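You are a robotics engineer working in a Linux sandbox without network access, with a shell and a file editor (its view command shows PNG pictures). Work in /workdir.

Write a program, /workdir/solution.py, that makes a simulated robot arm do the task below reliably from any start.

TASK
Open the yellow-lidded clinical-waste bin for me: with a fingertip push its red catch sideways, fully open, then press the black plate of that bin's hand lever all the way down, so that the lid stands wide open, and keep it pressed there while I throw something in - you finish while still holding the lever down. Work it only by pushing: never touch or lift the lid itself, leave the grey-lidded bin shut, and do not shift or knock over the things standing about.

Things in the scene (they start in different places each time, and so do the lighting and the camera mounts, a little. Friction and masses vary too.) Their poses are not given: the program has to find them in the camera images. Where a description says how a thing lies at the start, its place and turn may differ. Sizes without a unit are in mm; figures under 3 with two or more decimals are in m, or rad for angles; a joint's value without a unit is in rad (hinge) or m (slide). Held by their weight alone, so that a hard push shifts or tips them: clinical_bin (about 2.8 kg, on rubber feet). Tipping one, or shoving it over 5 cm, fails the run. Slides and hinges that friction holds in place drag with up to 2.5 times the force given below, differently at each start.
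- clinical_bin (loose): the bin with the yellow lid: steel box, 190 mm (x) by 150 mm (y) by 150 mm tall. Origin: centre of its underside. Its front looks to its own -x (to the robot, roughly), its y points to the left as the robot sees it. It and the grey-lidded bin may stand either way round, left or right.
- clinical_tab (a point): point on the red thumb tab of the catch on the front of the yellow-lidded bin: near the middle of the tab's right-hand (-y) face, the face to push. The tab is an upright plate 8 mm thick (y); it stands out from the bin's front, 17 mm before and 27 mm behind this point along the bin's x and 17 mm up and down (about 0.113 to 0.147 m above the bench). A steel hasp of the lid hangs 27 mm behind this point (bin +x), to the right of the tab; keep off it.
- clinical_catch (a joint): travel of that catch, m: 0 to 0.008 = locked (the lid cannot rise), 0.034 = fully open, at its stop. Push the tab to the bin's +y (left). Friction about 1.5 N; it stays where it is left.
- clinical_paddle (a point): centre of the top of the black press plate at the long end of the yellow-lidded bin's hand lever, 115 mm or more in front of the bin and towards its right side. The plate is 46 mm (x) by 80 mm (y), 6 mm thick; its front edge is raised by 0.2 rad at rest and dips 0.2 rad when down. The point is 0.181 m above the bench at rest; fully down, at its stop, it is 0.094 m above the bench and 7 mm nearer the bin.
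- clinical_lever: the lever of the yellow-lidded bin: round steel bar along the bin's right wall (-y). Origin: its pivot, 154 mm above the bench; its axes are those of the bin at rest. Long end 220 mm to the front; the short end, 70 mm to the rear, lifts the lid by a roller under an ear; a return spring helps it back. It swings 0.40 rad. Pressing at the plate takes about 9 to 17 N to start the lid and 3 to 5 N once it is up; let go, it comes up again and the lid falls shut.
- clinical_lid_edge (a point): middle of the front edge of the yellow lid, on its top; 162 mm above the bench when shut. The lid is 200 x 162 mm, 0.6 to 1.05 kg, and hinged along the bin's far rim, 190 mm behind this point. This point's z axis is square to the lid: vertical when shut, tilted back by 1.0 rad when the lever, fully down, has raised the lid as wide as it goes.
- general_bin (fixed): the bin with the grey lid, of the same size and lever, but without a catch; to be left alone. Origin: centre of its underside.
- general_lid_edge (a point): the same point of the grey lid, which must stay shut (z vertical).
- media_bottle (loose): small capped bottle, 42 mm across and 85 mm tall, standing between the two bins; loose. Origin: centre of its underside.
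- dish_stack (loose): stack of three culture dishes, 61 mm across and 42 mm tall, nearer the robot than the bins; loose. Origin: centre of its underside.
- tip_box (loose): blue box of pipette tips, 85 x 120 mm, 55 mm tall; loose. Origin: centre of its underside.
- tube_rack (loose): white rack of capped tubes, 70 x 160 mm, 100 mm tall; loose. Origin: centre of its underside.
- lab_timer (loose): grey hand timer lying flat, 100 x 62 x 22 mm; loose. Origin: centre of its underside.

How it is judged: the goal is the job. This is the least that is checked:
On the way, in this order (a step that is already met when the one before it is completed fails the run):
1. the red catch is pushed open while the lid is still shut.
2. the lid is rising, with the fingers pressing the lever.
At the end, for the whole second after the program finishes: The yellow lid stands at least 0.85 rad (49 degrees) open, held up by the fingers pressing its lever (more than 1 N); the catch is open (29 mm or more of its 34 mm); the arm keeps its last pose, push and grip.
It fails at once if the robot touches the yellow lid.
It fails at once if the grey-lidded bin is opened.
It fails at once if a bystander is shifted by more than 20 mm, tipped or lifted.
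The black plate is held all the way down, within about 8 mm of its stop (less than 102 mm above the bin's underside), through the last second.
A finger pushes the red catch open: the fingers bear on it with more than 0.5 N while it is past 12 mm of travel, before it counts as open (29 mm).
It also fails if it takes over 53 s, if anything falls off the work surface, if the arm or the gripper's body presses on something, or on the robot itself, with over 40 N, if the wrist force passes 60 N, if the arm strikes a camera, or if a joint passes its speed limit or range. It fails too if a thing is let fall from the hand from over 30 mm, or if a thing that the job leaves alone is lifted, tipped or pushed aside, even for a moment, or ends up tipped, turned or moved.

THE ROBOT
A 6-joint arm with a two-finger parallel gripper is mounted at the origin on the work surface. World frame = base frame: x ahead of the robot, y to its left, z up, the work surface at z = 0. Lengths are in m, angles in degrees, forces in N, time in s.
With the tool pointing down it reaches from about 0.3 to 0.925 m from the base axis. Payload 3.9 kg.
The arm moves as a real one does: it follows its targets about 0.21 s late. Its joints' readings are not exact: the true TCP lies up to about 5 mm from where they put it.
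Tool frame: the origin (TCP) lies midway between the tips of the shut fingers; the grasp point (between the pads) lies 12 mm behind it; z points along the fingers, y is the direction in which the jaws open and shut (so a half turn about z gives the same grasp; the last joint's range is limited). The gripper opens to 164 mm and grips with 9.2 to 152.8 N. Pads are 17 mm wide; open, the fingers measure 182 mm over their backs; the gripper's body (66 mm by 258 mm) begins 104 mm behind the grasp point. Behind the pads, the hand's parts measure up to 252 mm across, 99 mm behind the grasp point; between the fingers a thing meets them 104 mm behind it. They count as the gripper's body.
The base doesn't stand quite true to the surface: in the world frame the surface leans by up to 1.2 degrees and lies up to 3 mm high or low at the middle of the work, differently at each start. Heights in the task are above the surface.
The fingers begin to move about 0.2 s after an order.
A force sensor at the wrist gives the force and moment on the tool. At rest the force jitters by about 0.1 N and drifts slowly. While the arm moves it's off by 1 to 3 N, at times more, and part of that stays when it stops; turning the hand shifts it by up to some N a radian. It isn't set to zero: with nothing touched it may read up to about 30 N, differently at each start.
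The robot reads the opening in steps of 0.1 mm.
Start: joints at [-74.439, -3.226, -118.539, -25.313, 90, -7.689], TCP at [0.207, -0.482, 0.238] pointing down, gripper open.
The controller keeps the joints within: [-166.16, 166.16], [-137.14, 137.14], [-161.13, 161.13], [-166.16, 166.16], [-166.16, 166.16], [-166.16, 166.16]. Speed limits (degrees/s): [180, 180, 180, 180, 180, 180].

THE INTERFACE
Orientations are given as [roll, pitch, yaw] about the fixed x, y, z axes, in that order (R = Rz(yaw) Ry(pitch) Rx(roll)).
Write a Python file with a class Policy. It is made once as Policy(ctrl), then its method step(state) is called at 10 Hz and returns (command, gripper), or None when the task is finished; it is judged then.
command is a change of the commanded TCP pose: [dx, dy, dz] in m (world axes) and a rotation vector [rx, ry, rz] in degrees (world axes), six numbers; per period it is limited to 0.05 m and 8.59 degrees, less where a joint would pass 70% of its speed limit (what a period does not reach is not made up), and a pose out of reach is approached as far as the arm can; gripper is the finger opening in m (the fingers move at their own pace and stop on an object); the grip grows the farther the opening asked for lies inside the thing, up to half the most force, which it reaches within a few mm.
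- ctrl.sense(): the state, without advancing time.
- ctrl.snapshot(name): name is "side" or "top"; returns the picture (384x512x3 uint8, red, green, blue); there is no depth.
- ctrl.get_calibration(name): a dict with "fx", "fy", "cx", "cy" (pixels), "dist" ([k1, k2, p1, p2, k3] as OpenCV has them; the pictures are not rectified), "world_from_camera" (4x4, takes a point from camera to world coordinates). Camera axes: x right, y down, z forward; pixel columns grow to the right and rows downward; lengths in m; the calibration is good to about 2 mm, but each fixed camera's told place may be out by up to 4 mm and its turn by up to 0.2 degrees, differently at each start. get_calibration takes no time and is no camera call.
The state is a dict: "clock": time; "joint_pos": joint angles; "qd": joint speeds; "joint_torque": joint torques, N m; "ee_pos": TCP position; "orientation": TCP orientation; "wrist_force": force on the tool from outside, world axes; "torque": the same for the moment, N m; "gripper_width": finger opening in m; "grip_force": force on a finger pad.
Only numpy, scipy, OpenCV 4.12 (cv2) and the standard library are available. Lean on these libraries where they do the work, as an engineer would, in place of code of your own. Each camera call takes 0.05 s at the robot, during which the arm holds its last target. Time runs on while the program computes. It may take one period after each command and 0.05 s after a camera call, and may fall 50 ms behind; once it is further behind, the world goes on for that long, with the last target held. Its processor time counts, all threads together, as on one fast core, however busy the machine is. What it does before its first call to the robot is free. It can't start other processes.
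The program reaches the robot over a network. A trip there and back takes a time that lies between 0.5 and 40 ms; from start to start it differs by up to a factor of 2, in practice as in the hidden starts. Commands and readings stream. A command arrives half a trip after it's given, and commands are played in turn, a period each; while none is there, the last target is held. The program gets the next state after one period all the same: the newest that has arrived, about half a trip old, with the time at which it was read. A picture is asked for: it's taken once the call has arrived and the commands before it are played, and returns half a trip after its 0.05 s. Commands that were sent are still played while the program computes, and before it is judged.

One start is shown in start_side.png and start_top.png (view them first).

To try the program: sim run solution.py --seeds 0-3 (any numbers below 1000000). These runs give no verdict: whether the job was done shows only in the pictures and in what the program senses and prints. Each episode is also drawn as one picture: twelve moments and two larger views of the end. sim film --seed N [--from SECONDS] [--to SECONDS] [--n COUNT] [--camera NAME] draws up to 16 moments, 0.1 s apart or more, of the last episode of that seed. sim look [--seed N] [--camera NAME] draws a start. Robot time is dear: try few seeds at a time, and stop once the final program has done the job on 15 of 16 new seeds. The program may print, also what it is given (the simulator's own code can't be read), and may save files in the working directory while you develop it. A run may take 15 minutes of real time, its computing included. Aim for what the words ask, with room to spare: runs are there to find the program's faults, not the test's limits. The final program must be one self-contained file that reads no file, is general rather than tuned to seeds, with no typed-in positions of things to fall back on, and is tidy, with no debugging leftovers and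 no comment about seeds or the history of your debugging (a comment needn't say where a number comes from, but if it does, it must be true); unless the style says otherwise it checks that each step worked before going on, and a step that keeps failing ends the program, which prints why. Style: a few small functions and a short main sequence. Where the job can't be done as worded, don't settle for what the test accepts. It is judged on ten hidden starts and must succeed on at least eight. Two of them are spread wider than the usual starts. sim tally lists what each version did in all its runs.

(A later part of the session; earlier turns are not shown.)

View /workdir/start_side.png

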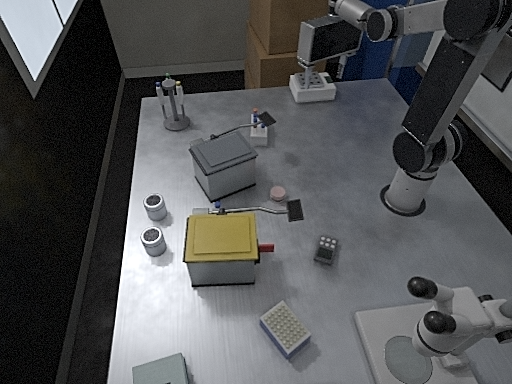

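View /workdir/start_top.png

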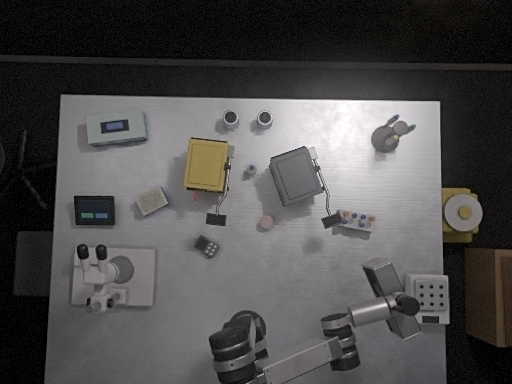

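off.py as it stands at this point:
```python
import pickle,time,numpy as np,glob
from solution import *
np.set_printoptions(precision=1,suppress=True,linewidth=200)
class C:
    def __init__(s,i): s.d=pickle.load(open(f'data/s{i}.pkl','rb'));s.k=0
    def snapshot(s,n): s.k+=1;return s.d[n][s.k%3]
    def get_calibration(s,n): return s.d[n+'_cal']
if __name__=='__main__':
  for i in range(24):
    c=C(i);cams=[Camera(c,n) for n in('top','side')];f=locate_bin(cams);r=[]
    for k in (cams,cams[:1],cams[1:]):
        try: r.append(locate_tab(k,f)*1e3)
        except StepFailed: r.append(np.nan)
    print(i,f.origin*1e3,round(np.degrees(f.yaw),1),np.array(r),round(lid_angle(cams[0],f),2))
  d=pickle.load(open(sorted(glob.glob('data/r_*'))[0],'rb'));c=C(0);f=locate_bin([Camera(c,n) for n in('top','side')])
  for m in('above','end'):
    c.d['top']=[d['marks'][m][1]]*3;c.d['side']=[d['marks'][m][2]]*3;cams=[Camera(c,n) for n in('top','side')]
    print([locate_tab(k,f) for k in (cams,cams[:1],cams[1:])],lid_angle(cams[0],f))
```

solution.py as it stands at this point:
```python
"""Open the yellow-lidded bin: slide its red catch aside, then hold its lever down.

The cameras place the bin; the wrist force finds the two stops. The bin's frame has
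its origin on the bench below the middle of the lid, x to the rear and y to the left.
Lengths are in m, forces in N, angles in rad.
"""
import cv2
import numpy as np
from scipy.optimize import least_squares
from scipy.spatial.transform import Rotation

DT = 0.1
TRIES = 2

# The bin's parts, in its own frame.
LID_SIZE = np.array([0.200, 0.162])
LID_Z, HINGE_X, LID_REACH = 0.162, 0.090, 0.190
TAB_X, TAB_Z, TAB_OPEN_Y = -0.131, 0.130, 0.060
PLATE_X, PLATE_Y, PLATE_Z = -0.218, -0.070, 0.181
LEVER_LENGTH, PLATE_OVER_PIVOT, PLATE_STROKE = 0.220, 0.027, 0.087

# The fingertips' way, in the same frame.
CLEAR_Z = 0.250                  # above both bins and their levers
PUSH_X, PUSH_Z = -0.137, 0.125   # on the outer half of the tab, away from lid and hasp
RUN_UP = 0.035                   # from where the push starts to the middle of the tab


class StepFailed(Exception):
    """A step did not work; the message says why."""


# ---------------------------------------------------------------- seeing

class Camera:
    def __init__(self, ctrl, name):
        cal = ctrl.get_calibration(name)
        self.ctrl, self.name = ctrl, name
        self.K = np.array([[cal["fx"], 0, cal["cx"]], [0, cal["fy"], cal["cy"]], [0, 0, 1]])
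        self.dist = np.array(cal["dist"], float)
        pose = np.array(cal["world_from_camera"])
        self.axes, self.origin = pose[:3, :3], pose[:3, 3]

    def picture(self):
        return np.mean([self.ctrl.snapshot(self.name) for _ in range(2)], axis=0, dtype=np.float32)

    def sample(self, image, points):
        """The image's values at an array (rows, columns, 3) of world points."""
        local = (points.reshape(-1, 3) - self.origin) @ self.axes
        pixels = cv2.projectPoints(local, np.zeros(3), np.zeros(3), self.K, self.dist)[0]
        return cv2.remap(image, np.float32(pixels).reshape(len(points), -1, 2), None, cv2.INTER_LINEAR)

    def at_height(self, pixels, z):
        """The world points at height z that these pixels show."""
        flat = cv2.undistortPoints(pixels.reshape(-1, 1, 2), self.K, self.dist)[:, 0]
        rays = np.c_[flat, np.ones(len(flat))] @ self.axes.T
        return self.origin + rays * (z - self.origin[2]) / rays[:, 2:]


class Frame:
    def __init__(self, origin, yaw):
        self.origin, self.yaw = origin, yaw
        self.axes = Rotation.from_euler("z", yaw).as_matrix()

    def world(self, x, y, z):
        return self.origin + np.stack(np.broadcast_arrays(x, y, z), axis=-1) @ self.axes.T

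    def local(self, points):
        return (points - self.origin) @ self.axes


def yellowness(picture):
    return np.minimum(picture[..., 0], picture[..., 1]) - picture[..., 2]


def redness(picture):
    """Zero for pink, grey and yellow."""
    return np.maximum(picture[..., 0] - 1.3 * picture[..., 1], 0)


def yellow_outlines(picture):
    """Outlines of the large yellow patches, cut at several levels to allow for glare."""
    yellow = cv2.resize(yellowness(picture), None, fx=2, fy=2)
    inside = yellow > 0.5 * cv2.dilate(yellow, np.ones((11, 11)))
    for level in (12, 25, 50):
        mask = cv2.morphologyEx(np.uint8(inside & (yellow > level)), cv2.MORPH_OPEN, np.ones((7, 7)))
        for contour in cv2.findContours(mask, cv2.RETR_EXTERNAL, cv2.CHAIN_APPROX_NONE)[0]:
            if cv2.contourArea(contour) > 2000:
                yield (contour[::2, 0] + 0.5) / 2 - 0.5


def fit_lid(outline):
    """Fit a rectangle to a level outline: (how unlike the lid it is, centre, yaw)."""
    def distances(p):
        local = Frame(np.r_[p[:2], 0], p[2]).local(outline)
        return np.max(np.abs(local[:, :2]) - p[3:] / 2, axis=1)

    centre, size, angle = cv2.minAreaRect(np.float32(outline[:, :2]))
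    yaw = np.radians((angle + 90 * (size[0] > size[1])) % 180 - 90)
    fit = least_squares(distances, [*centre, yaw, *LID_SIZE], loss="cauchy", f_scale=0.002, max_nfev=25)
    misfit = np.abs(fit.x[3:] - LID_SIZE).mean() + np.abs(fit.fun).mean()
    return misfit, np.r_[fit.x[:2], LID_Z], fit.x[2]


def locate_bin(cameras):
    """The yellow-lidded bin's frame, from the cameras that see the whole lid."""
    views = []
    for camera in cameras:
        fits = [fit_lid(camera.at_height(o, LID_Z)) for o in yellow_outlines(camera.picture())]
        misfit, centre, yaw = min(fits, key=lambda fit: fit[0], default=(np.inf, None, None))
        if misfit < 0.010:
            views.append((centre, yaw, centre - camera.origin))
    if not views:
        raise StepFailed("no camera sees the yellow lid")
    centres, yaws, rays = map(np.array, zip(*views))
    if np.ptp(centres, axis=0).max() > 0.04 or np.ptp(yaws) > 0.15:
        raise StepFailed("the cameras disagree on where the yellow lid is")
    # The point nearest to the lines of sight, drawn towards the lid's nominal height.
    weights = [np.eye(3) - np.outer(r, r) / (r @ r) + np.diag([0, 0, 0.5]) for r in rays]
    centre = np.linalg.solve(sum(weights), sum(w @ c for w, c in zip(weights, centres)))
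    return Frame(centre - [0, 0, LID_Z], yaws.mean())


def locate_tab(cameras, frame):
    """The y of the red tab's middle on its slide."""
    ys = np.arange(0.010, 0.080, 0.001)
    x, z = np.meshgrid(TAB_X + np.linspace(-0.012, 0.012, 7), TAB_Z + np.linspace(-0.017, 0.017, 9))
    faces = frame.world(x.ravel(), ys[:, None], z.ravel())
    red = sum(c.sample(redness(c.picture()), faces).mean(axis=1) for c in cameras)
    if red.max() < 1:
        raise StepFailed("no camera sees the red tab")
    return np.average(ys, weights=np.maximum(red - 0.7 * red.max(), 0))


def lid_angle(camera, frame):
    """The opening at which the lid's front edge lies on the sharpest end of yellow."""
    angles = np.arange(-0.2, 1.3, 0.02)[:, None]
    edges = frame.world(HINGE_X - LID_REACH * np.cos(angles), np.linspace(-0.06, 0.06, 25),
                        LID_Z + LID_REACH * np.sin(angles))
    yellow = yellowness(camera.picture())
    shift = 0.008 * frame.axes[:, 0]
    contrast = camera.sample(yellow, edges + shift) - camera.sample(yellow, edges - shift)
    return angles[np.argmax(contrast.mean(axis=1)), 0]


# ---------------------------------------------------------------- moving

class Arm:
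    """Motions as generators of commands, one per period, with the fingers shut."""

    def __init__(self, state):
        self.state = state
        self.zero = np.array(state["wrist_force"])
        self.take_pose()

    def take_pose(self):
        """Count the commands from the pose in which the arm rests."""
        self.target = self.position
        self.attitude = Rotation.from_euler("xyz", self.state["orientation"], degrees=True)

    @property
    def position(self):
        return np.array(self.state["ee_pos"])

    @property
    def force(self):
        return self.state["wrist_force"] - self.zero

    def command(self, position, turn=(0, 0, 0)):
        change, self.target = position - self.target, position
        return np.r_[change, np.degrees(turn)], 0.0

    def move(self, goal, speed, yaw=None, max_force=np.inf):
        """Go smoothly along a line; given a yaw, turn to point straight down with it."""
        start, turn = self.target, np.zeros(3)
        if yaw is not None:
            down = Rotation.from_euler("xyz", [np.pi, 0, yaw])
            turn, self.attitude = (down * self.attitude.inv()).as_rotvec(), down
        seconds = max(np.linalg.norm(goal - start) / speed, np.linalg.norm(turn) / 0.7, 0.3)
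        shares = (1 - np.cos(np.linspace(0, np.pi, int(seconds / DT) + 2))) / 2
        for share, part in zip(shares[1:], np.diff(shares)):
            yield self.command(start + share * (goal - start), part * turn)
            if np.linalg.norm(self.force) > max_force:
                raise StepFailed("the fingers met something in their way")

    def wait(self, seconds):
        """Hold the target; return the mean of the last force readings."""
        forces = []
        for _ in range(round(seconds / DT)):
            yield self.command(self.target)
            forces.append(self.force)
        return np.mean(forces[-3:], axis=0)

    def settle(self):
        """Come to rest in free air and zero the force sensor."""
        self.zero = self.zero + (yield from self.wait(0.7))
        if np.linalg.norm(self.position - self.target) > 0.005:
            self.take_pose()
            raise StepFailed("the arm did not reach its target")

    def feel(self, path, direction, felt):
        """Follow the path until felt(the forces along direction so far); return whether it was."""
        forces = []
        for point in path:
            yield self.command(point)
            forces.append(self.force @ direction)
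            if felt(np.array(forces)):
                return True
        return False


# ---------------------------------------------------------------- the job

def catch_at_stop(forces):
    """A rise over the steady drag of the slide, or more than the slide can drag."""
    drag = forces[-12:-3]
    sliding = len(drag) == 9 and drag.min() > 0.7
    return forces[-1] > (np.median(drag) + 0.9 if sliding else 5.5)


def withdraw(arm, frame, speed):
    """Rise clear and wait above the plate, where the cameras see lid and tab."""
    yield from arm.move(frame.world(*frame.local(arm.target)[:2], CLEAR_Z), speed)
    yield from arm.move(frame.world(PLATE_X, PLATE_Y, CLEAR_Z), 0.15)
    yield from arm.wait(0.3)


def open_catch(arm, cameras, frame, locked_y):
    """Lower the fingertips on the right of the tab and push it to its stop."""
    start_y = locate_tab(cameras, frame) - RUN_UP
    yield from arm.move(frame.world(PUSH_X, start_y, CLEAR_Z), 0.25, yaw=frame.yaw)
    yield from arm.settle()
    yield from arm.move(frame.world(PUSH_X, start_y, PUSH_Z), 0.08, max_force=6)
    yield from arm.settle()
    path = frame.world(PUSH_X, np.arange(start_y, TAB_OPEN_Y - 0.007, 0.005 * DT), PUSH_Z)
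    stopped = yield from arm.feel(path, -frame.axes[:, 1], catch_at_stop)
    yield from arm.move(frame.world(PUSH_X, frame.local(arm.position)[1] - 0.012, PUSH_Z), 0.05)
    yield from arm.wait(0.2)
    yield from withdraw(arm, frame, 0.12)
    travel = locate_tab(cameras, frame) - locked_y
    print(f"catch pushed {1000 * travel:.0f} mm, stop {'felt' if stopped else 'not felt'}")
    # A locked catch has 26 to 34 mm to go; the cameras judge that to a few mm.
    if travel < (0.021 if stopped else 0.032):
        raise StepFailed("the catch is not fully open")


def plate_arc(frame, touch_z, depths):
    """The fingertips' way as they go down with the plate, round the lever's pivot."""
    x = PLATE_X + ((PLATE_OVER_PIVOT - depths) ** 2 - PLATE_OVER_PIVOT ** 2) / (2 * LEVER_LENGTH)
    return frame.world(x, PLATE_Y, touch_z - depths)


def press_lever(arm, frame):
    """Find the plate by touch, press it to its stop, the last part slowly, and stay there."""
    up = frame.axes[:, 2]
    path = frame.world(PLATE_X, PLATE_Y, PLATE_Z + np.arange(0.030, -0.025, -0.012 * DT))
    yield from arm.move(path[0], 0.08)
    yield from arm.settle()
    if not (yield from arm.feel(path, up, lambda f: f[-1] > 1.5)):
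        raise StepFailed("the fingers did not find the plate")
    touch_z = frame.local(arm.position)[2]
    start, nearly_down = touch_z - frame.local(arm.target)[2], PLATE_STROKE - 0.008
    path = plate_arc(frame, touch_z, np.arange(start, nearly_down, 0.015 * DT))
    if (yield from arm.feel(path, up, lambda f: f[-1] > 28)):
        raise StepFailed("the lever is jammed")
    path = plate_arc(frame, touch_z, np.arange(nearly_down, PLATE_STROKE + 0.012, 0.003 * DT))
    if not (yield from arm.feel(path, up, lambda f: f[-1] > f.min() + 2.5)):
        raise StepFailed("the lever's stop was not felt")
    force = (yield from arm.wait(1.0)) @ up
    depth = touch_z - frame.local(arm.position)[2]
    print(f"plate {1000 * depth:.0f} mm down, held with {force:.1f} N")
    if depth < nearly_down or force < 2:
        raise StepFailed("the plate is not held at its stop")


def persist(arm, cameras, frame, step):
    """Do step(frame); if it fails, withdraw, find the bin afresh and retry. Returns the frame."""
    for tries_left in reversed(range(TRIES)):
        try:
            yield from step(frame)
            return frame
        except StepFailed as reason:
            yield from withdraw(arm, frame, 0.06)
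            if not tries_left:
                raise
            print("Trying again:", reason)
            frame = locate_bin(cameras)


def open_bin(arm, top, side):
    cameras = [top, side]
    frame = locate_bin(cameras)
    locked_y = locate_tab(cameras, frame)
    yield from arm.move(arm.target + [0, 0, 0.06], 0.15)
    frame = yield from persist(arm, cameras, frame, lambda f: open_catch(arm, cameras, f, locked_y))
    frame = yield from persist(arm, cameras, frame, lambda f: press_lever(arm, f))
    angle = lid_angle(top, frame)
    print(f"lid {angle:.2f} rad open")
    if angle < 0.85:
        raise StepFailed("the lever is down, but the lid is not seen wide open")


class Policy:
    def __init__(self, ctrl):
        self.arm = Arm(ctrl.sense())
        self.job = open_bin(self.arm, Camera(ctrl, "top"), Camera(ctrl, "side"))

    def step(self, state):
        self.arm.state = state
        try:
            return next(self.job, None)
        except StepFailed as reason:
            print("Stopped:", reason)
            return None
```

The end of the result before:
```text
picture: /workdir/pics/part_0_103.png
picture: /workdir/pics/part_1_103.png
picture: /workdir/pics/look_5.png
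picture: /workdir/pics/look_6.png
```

```bash
cd /workdir; python3 - <<'E'
import cv2,numpy as np
t=cv2.imread('pics/look_5.png');s=cv2.imread('pics/look_6.png');print(t.shape,cv2.imread('pics/part_0_103.png').shape)
cv2.imwrite('z.png',np.hstack([cv2.resize(t[130:240,290:400],(880,880),interpolation=cv2.INTER_CUBIC),cv2.resize(s[80:190,190:300],(880,880),interpolation=cv2.INTER_CUBIC)]))
E
```

View /workdir/z.png

View /workdir/pics/part_0_103.png

```text
(384, 512, 3) (900, 1200, 3)
```

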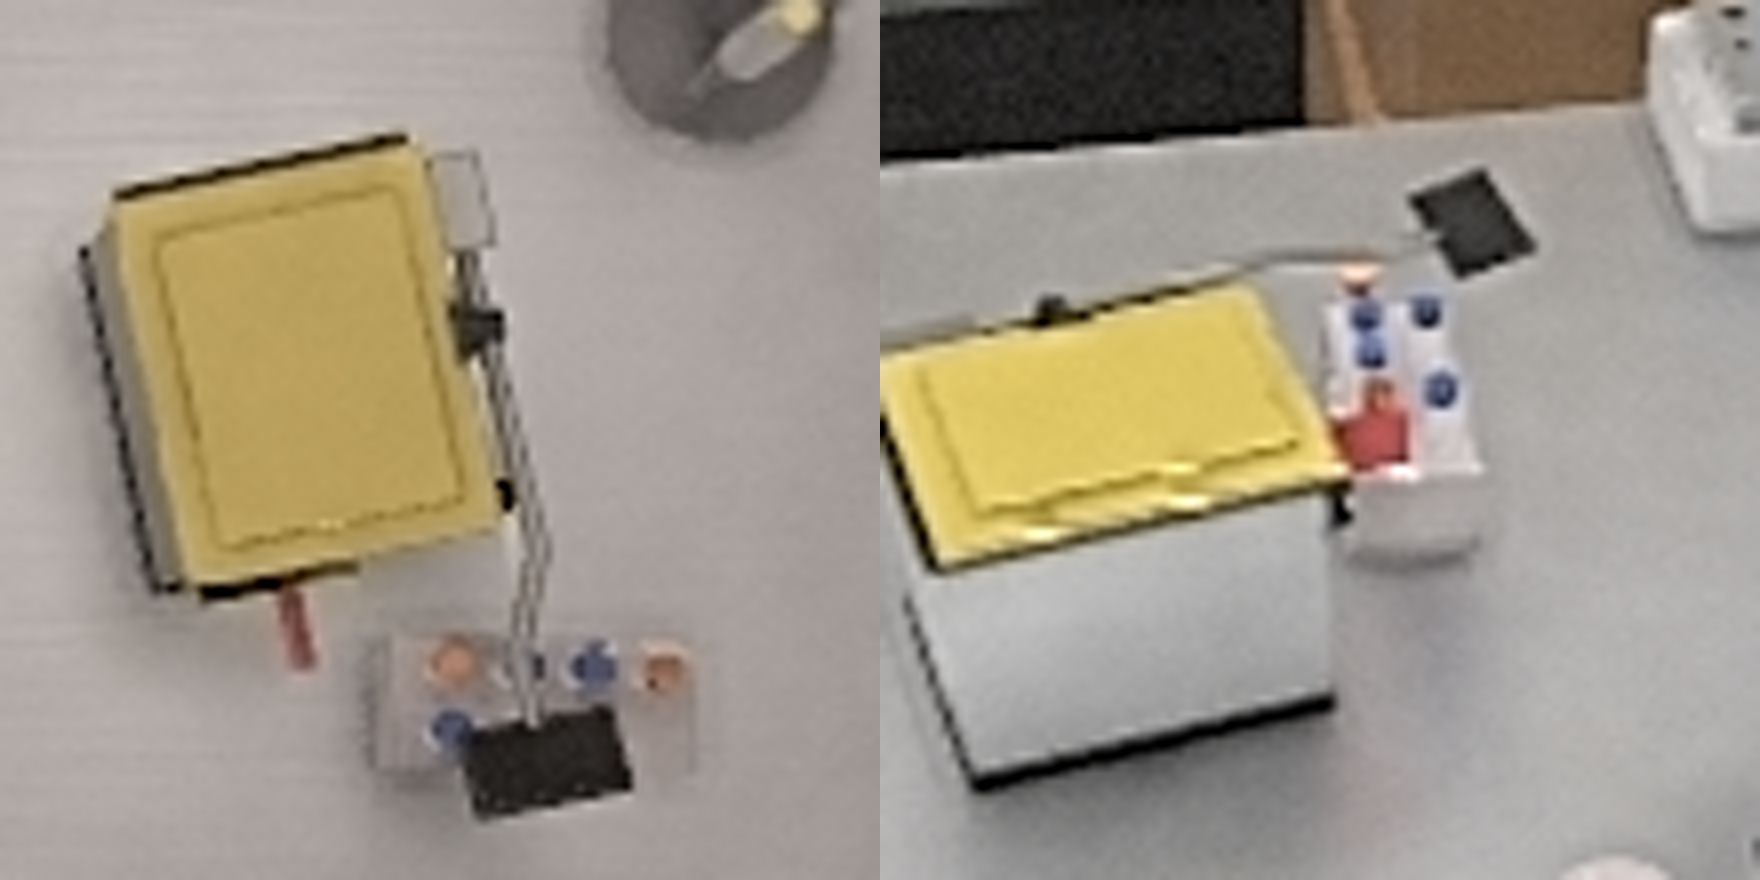

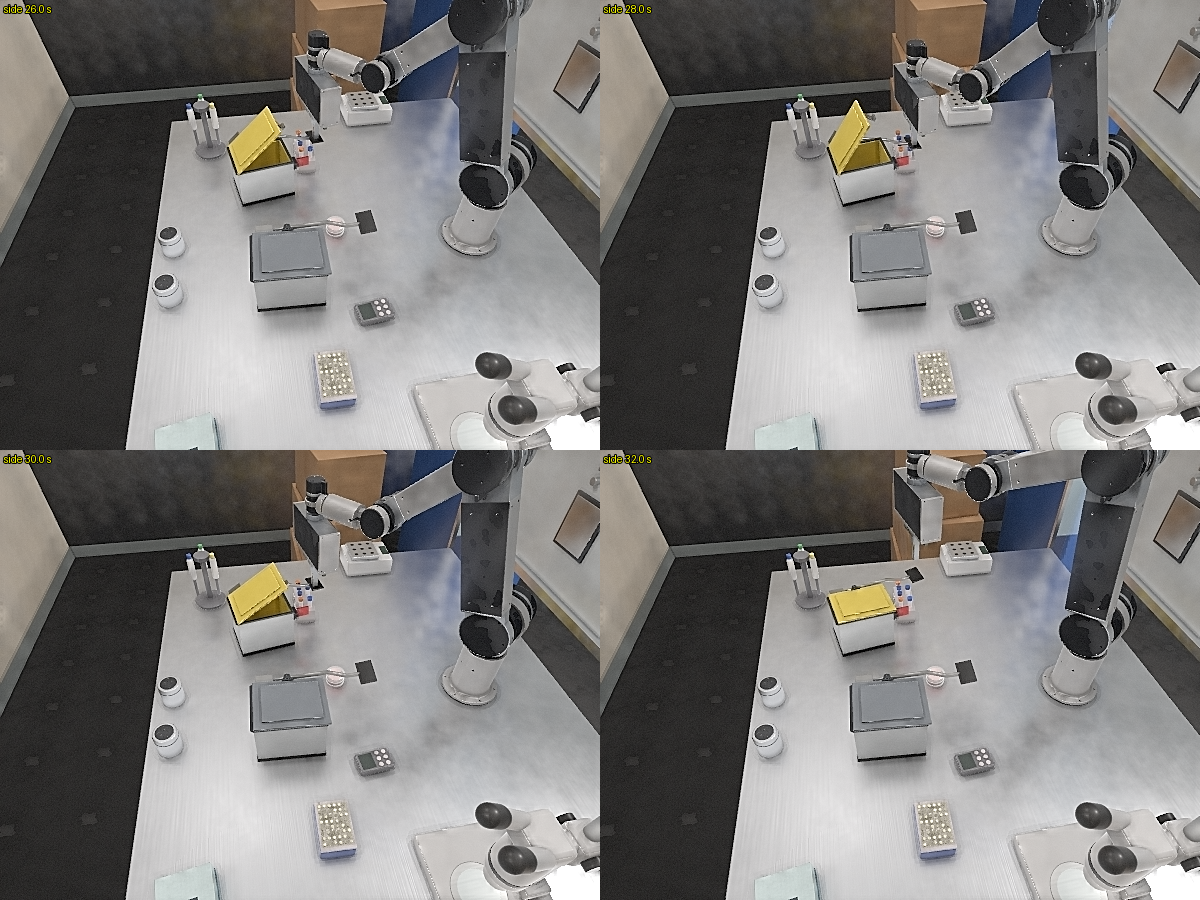

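```bash
cd /workdir; seq 200 295 | while read s; do echo $s $(sim look --seed $s --camera top | cut -d' ' -f2); done > looks.txt; python3 - <<'E'
import cv2,numpy as np
T=[]
for l in open('looks.txt'):
    s,f=l.split();im=cv2.imread(f);b,g,r=cv2.split(im.astype(int));m=((np.minimum(r,g)-b)>35).astype(np.uint8);m[:,425:]=0
    n,_,st,ce=cv2.connectedComponentsWithStats(m);x,y=ce[1+np.argmax(st[1:,4])]
    if x>275:
        t=cv2.resize(cv2.getRectSubPix(im,(100,110),(x+12,y+22)),(200,220),interpolation=cv2.INTER_CUBIC);cv2.putText(t,s,(2,16),0,.6,(0,255,0),2);T.append(t)
print(len(T));T+=[T[0]*0]*(-len(T)%9)
cv2.imwrite('z.png',np.vstack([np.hstack(T[i:i+9]) for i in range(0,len(T),9)]))
E
```

View /workdir/z.png

```text
36
```

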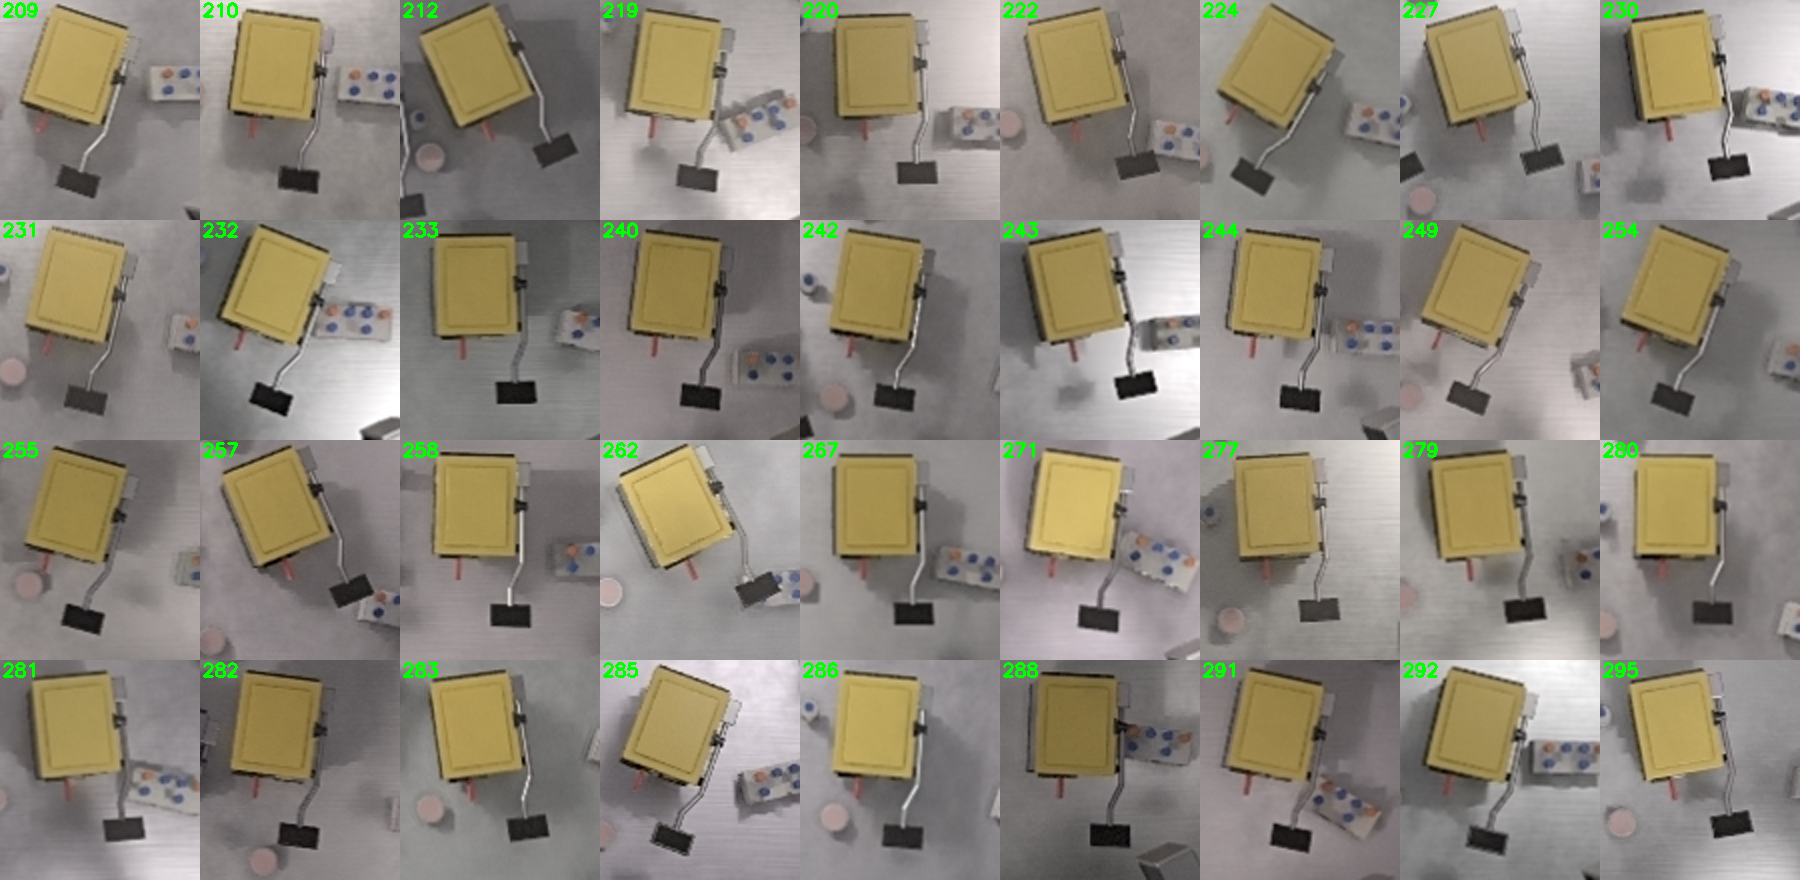

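```bash
cd /workdir; python3 - <<'E'
s=open('solution.py').read()
def rep(a,b):
    global s
    assert a in s,a
    s=s.replace(a,b)
rep('''    """A step did not work; the message says why."""
''','''    """A step did not work; the message says why."""


class Blocked(StepFailed):
    """A failure that trying again cannot mend."""
''')
rep('''    """Zero for pink, grey and yellow."""
    return np.maximum(picture[..., 0] - 1.3 * picture[..., 1], 0)
''','''    """Zero for pink, grey, orange and yellow."""
    red, green, blue = cv2.split(picture)
    return np.maximum(red - 1.3 * green - np.maximum(green - blue, 0), 0)
''')
rep('''middle of the tab

''','''middle of the tab
SLOW_DEPTH = 0.069               # the plate creeps from here: it may land on a thing below it

''')
rep('''    start, nearly_down = touch_z - frame.local(arm.target)[2], PLATE_STROKE - 0.008
    path = plate_arc(frame, touch_z, np.arange(start, nearly_down, 0.015 * DT))''','''    start = touch_z - frame.local(arm.target)[2]
    path = plate_arc(frame, touch_z, np.arange(start, SLOW_DEPTH, 0.015 * DT))''')
rep('raise StepFailed("the lever is jammed")','raise Blocked("the lever is jammed")')
rep('np.arange(nearly_down, PLATE','np.arange(SLOW_DEPTH, PLATE')
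rep('''    if depth < nearly_down or force < 2:
        raise StepFailed("the plate is not held at its stop")
''','''    if force < 2:
        raise StepFailed("the fingers have lost the plate")
    if depth < PLATE_STROKE - 0.008:
        raise Blocked("something under the lever keeps it from going all the way down")
''')
rep("if not tries_left:","if not tries_left or isinstance(reason, Blocked):")
open('solution.py','w').write(s)
E
sed -i '/^  d=pickle/,$d' off.py; python3 off.py | cut -c1-75; sim run solution.py --seeds 103,257
```

```text
0 [643.7  61.4   0.4] -24.1 [27.9 34.9 26.5] 0.12
1 [ 571.4 -325.2    0.9] -14.7 [19.  24.2 18.1] -0.06
2 [703.8  56.1  -1.6] -40.1 [28.6 28.2 29. ] 0.08
3 [ 636.5 -233.3   -1.3] -16.1 [24.2 20.3 25.1] 0.06
4 [678.2 162.   -1.6] -17.7 [27.9 28.7 26. ] 0.08
5 [630.7 -89.   -1.4] 6.5 [29.8 30.1 29.8] -0.02
6 [684.7  67.   -1.5] -4.1 [23.4 24.3 23. ] -0.0
7 [679.9 -85.5  -1. ] -4.7 [26.  26.2 24.6] 0.02
8 [675.7 123.    0.2] -11.8 [30.3 30.6 20.5] 0.06
9 [ 619.4 -316.2   -2.7] -21.0 [25.5 23.7 26.8] 0.06
10 [694.  190.3  -1.4] -4.5 [31.6 31.9 29. ] 0.04
11 [684.2 139.4  -1.2] -23.6 [28.1 27.8 29.5] -0.06
12 [653.8 -87.2   0.2] 11.0 [29.1 30.5 26.3] 0.02
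13 [ 606.2 -152.1   -0.2] 0.9 [28.3  nan 28.3] 0.14
14 [ 601.  -291.6    0.6] -20.5 [26.1 27.  24.2] -0.1
15 [636.9 155.3  -0.5] -18.8 [31.7 33.9 30.2] 0.04
16 [ 620.2 -338.1    0.6] -26.4 [29.9 29.9 30.1] -0.14
17 [719.9  34.9   1.9] -25.3 [20.  26.9 19.6] -0.08
18 [ 694.8 -248.    -0.9] -25.9 [23.2 22.8 23.2] -0.0
19 [ 565.2 -132.5    0.2] 9.0 [29.  31.4 28.2] -0.02
20 [ 647.  -240.     0.1] -19.2 [26.5 26.8 26.5] -0.12
21 [678.6 321.1   0.7] 2.2 [25.4 30.  24.8] 0.14
22 [ 642.2 -164.1   -1.1] 0.5 [25.5 25.6 24.5] 0.04
23 [616.9 191.4  -0.4] -14.8 [27.3 28.2 25.7] 0.16
seed 103: ran (34.68 s)
  peaks (forces smoothed over 0.04 s; joint_speed as a share of its limit): {'wrist_N': 16.25, 'joint_speed': 0.19}
  printed:
    catch pushed 32 mm, stop felt
    plate 75 mm down, held with 6.2 N
    Stopped: something under the lever keeps it from going all the way down
seed 257: ran (38.58 s)
  peaks (forces smoothed over 0.04 s; joint_speed as a share of its limit): {'wrist_N': 15.4, 'joint_speed': 0.18}
  printed:
    catch pushed 33 mm, stop felt
    plate 87 mm down, held with 10.9 N
    lid 1.00 rad open
seed 103 drawn, picture: /workdir/pics/film_46_103.png
seed 257 drawn, picture: /workdir/pics/film_46_257.png
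2 run
```

```bash
cd /workdir; sim run solution.py --seeds 500-507 > f1.txt; sed 's/peaks (.*limit)//' f1.txt | grep -v -e printed -e drawn
```

```text
seed 500: ran (38.01 s)
  : {'wrist_N': 15.91, 'joint_speed': 0.24}
    catch pushed 32 mm, stop felt
    plate 88 mm down, held with 11.8 N
    lid 1.04 rad open
seed 501: ran (38.85 s)
  : {'wrist_N': 17.25, 'joint_speed': 0.34}
    catch pushed 28 mm, stop felt
    plate 89 mm down, held with 10.3 N
    lid 1.00 rad open
seed 502: ran (36.87 s)
  : {'wrist_N': 15.22, 'joint_speed': 0.17}
    catch pushed 31 mm, stop felt
    plate 86 mm down, held with 11.0 N
    lid 1.04 rad open
seed 503: ran (37.38 s)
  : {'wrist_N': 15.21, 'joint_speed': 0.24}
    catch pushed 29 mm, stop felt
    plate 87 mm down, held with 11.8 N
    lid 1.00 rad open
seed 504: ran (36.55 s)
  : {'wrist_N': 19.0, 'joint_speed': 0.25}
    catch pushed 27 mm, stop felt
    plate 86 mm down, held with 13.2 N
    lid 1.00 rad open
seed 505: ran (36.13 s)
  : {'wrist_N': 19.07, 'joint_speed': 0.23}
    catch pushed 28 mm, stop felt
    plate 89 mm down, held with 12.3 N
    lid 1.02 rad open
seed 506: ran (37.92 s)
  : {'wrist_N': 18.04, 'joint_speed': 0.32}
    catch pushed 30 mm, stop felt
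    plate 86 mm down, held with 11.5 N
    lid 1.00 rad open
seed 507: ran (39.43 s)
  : {'wrist_N': 20.28, 'joint_speed': 0.3}
    catch pushed 32 mm, stop felt
    plate 88 mm down, held with 11.0 N
    lid 1.02 rad open
8 run
```

```bash
cd /workdir; sim run solution.py --seeds 508-515 > f2.txt; sed 's/peaks (.*limit)//' f2.txt | grep -v -e printed -e drawn
for s in $(seq 500 515); do echo $s $(sim look --seed $s --camera top | cut -d' ' -f2) $(ls pics/film_*_$s.png); done > fin.txt
python3 - <<'E'
import cv2,numpy as np
T=[];D=[]
for l in open('fin.txt'):
    s,a,f=l.split();f=cv2.imread(f);a=cv2.resize(cv2.imread(a),(600,450),interpolation=cv2.INTER_CUBIC);top=f[675:,:600];side=f[675:,600:]
    t=side[60:400,110:450].copy();cv2.putText(t,s,(2,16),0,.6,(0,255,0),2);T.append(t)
    g=lambda x:cv2.cvtColor(x,cv2.COLOR_BGR2GRAY)
    d=cv2.resize(np.dstack([g(top),g(top),g(a)])[110:320,130:480],None,fx=1.4,fy=1.4);cv2.putText(d,s,(2,16),0,.6,(0,255,0),2);D.append(d)
for n,L in(('z',T),('z2',D)): cv2.imwrite(n+'.png',np.vstack([np.hstack(L[i:i+4]) for i in range(0,16,4)]))
E
sim tally
```

View /workdir/z.png

View /workdir/z2.png

```text
seed 508: ran (37.98 s)
  : {'wrist_N': 15.23, 'joint_speed': 0.25}
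    catch pushed 33 mm, stop felt
    plate 89 mm down, held with 11.4 N
    lid 0.98 rad open
seed 509: ran (37.18 s)
  : {'wrist_N': 17.44, 'joint_speed': 0.24}
    catch pushed 28 mm, stop felt
    plate 89 mm down, held with 9.9 N
    lid 1.02 rad open
seed 510: ran (39.11 s)
  : {'wrist_N': 13.47, 'joint_speed': 0.3}
    catch pushed 29 mm, stop felt
    plate 89 mm down, held with 11.4 N
    lid 1.00 rad open
seed 511: ran (39.42 s)
  : {'wrist_N': 18.22, 'joint_speed': 0.31}
    catch pushed 31 mm, stop felt
    plate 88 mm down, held with 10.9 N
    lid 1.02 rad open
seed 512: ran (39.48 s)
  : {'wrist_N': 19.08, 'joint_speed': 0.34}
    catch pushed 30 mm, stop felt
    plate 88 mm down, held with 12.0 N
    lid 1.02 rad open
seed 513: ran (38.32 s)
  : {'wrist_N': 15.46, 'joint_speed': 0.2}
    catch pushed 31 mm, stop felt
    plate 86 mm down, held with 12.8 N
    lid 0.98 rad open
seed 514: ran (39.08 s)
  : {'wrist_N': 19.09, 'joint_speed': 0.31}
    catch pushed 29 mm, stop felt
    plate 87 mm down, held with 13.2 N
    lid 1.00 rad open
seed 515: ran (37.25 s)
  : {'wrist_N': 15.69, 'joint_speed': 0.26}
    catch pushed 30 mm, stop felt
    plate 86 mm down, held with 11.2 N
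    lid 1.06 rad open
8 run
version 1, grab.py: 24 runs, on seeds 0-23; peak wrist force 0 N, highest fall 0 mm, largest shift of a thing to be left alone 0 mm
version 2, dev.py: 1 runs, on seeds 0; peak wrist force 19 N, highest fall 0 mm, largest shift of a thing to be left alone 0 mm
version 3, dev.py: 8 runs, on seeds 0-3,9,12,17,21; peak wrist force 20 N, highest fall 0 mm, largest shift of a thing to be left alone 0 mm
version 4, finger.py: 1 runs, on seeds 0; peak wrist force 2 N, highest fall 0 mm, largest shift of a thing to be left alone 0 mm
version 5, finger.py: 1 runs, on seeds 0; peak wrist force 2 N, highest fall 0 mm, largest shift of a thing to be left alone 0 mm
version 6, fault.py: 1 runs, on seeds 19; peak wrist force 20 N, highest fall 0 mm, largest shift of a thing to be left alone 0 mm
version 7, solution.py: 8 runs, on seeds 100-107; peak wrist force 35 N, highest fall 0 mm, largest shift of a thing to be left alone 4 mm
version 8, solution.py as it stands: 18 runs, on seeds 103,257,500-515; peak wrist force 20 N, highest fall 0 mm, largest shift of a thing to be left alone 1 mm
```

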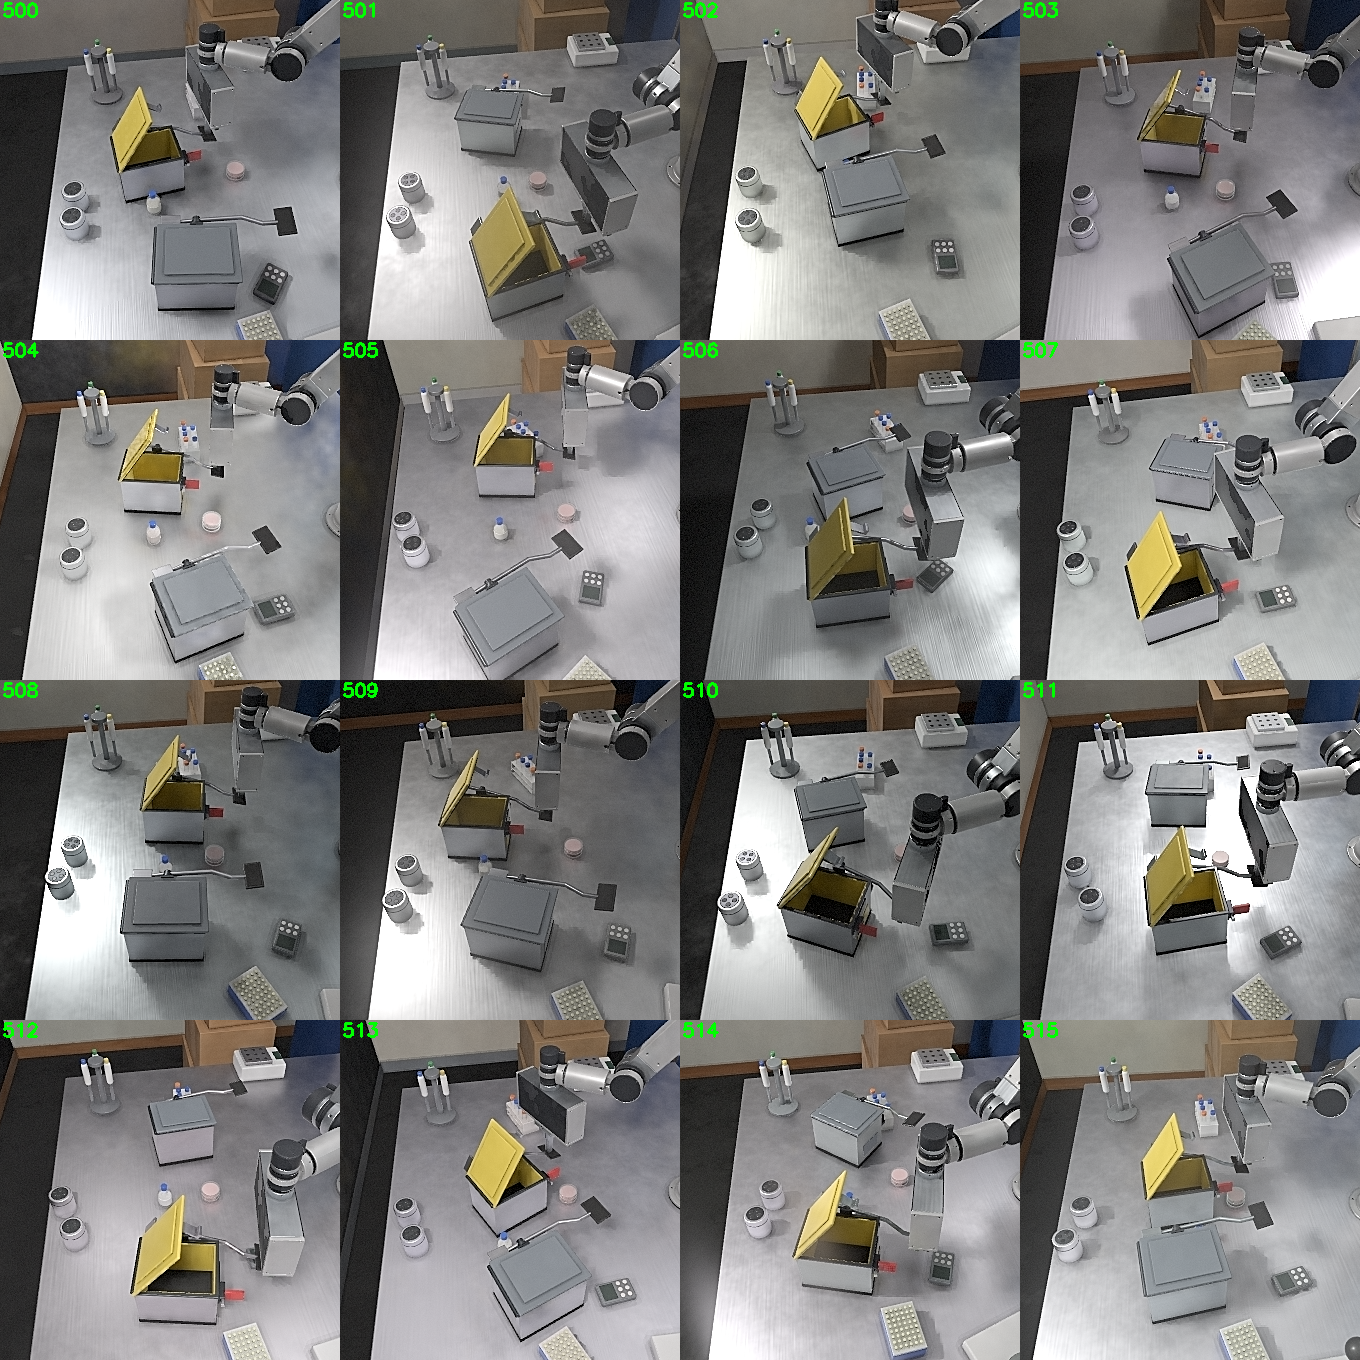

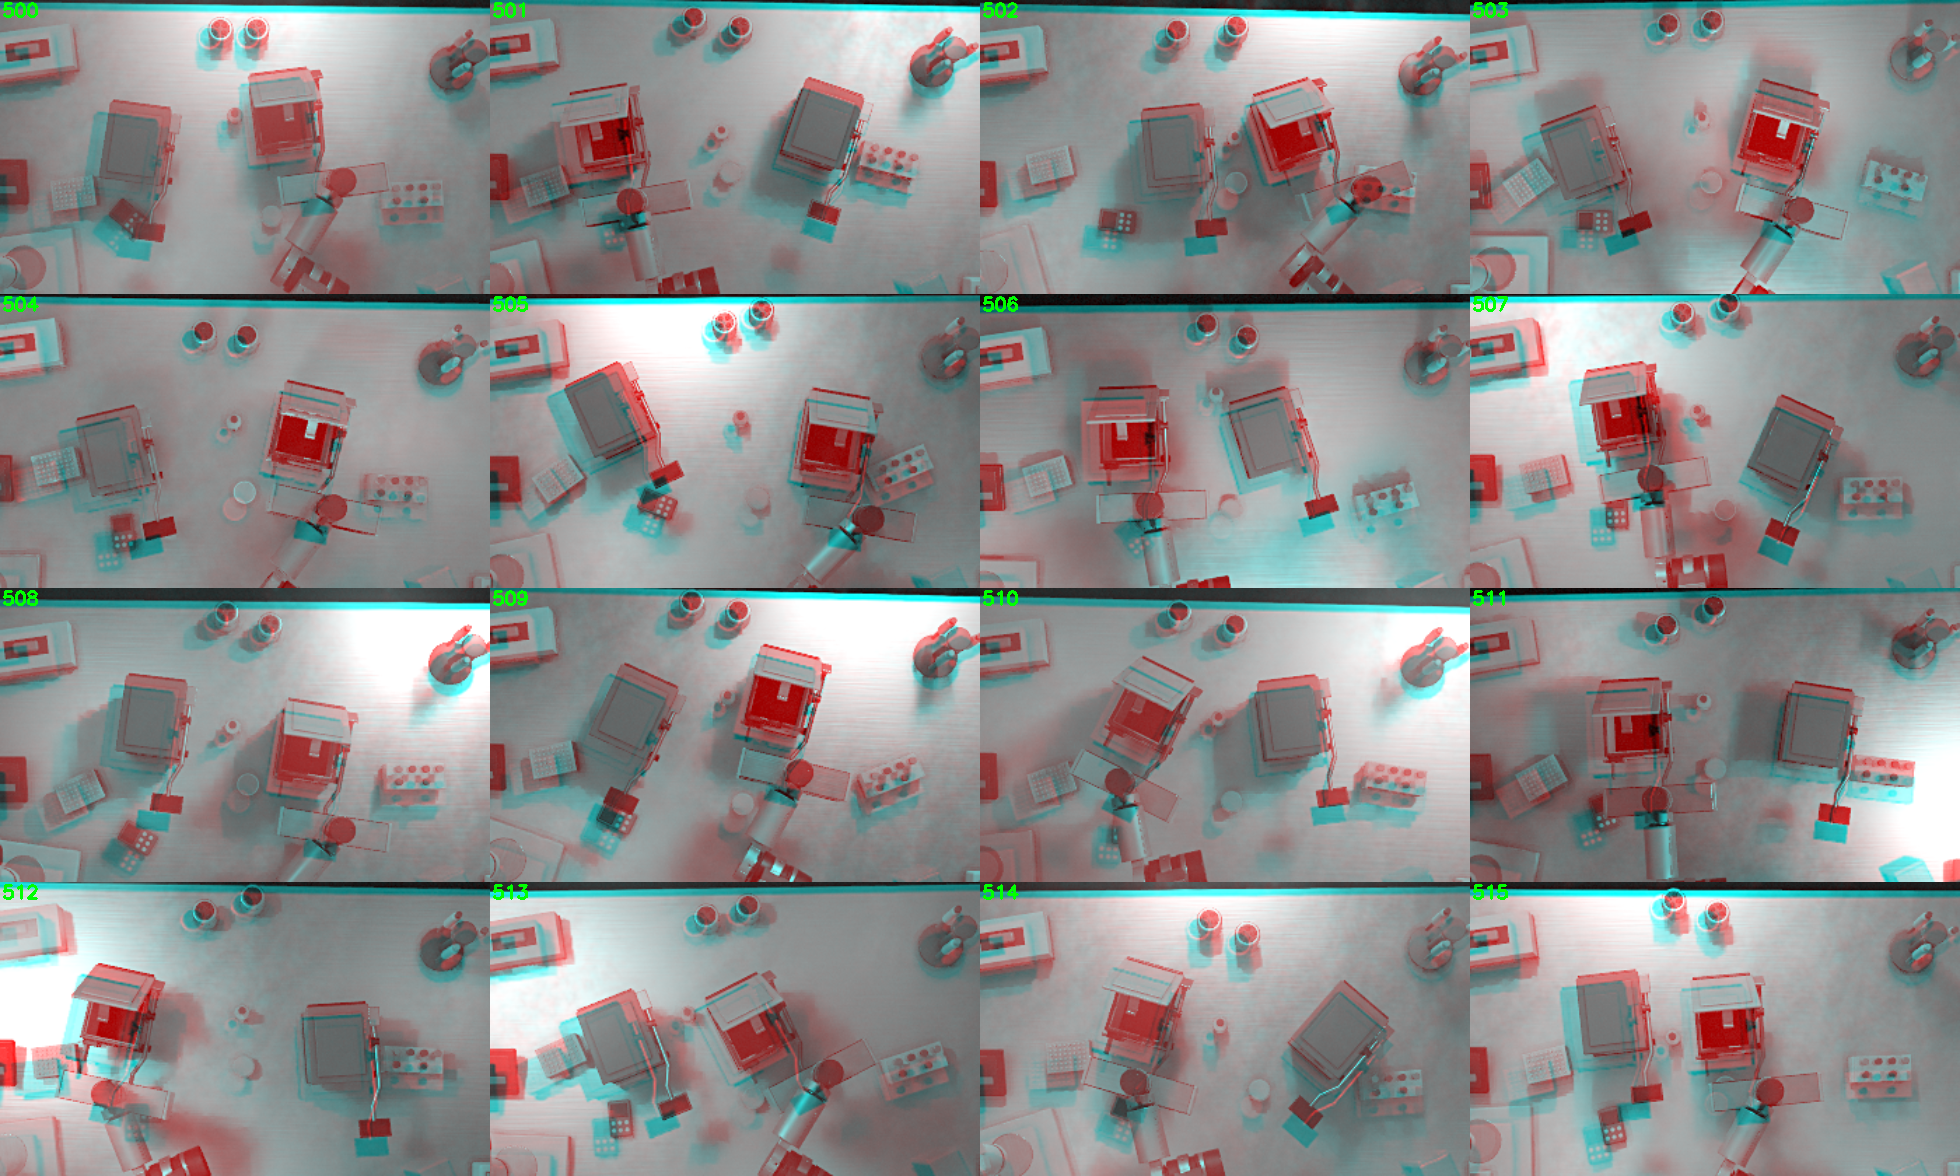

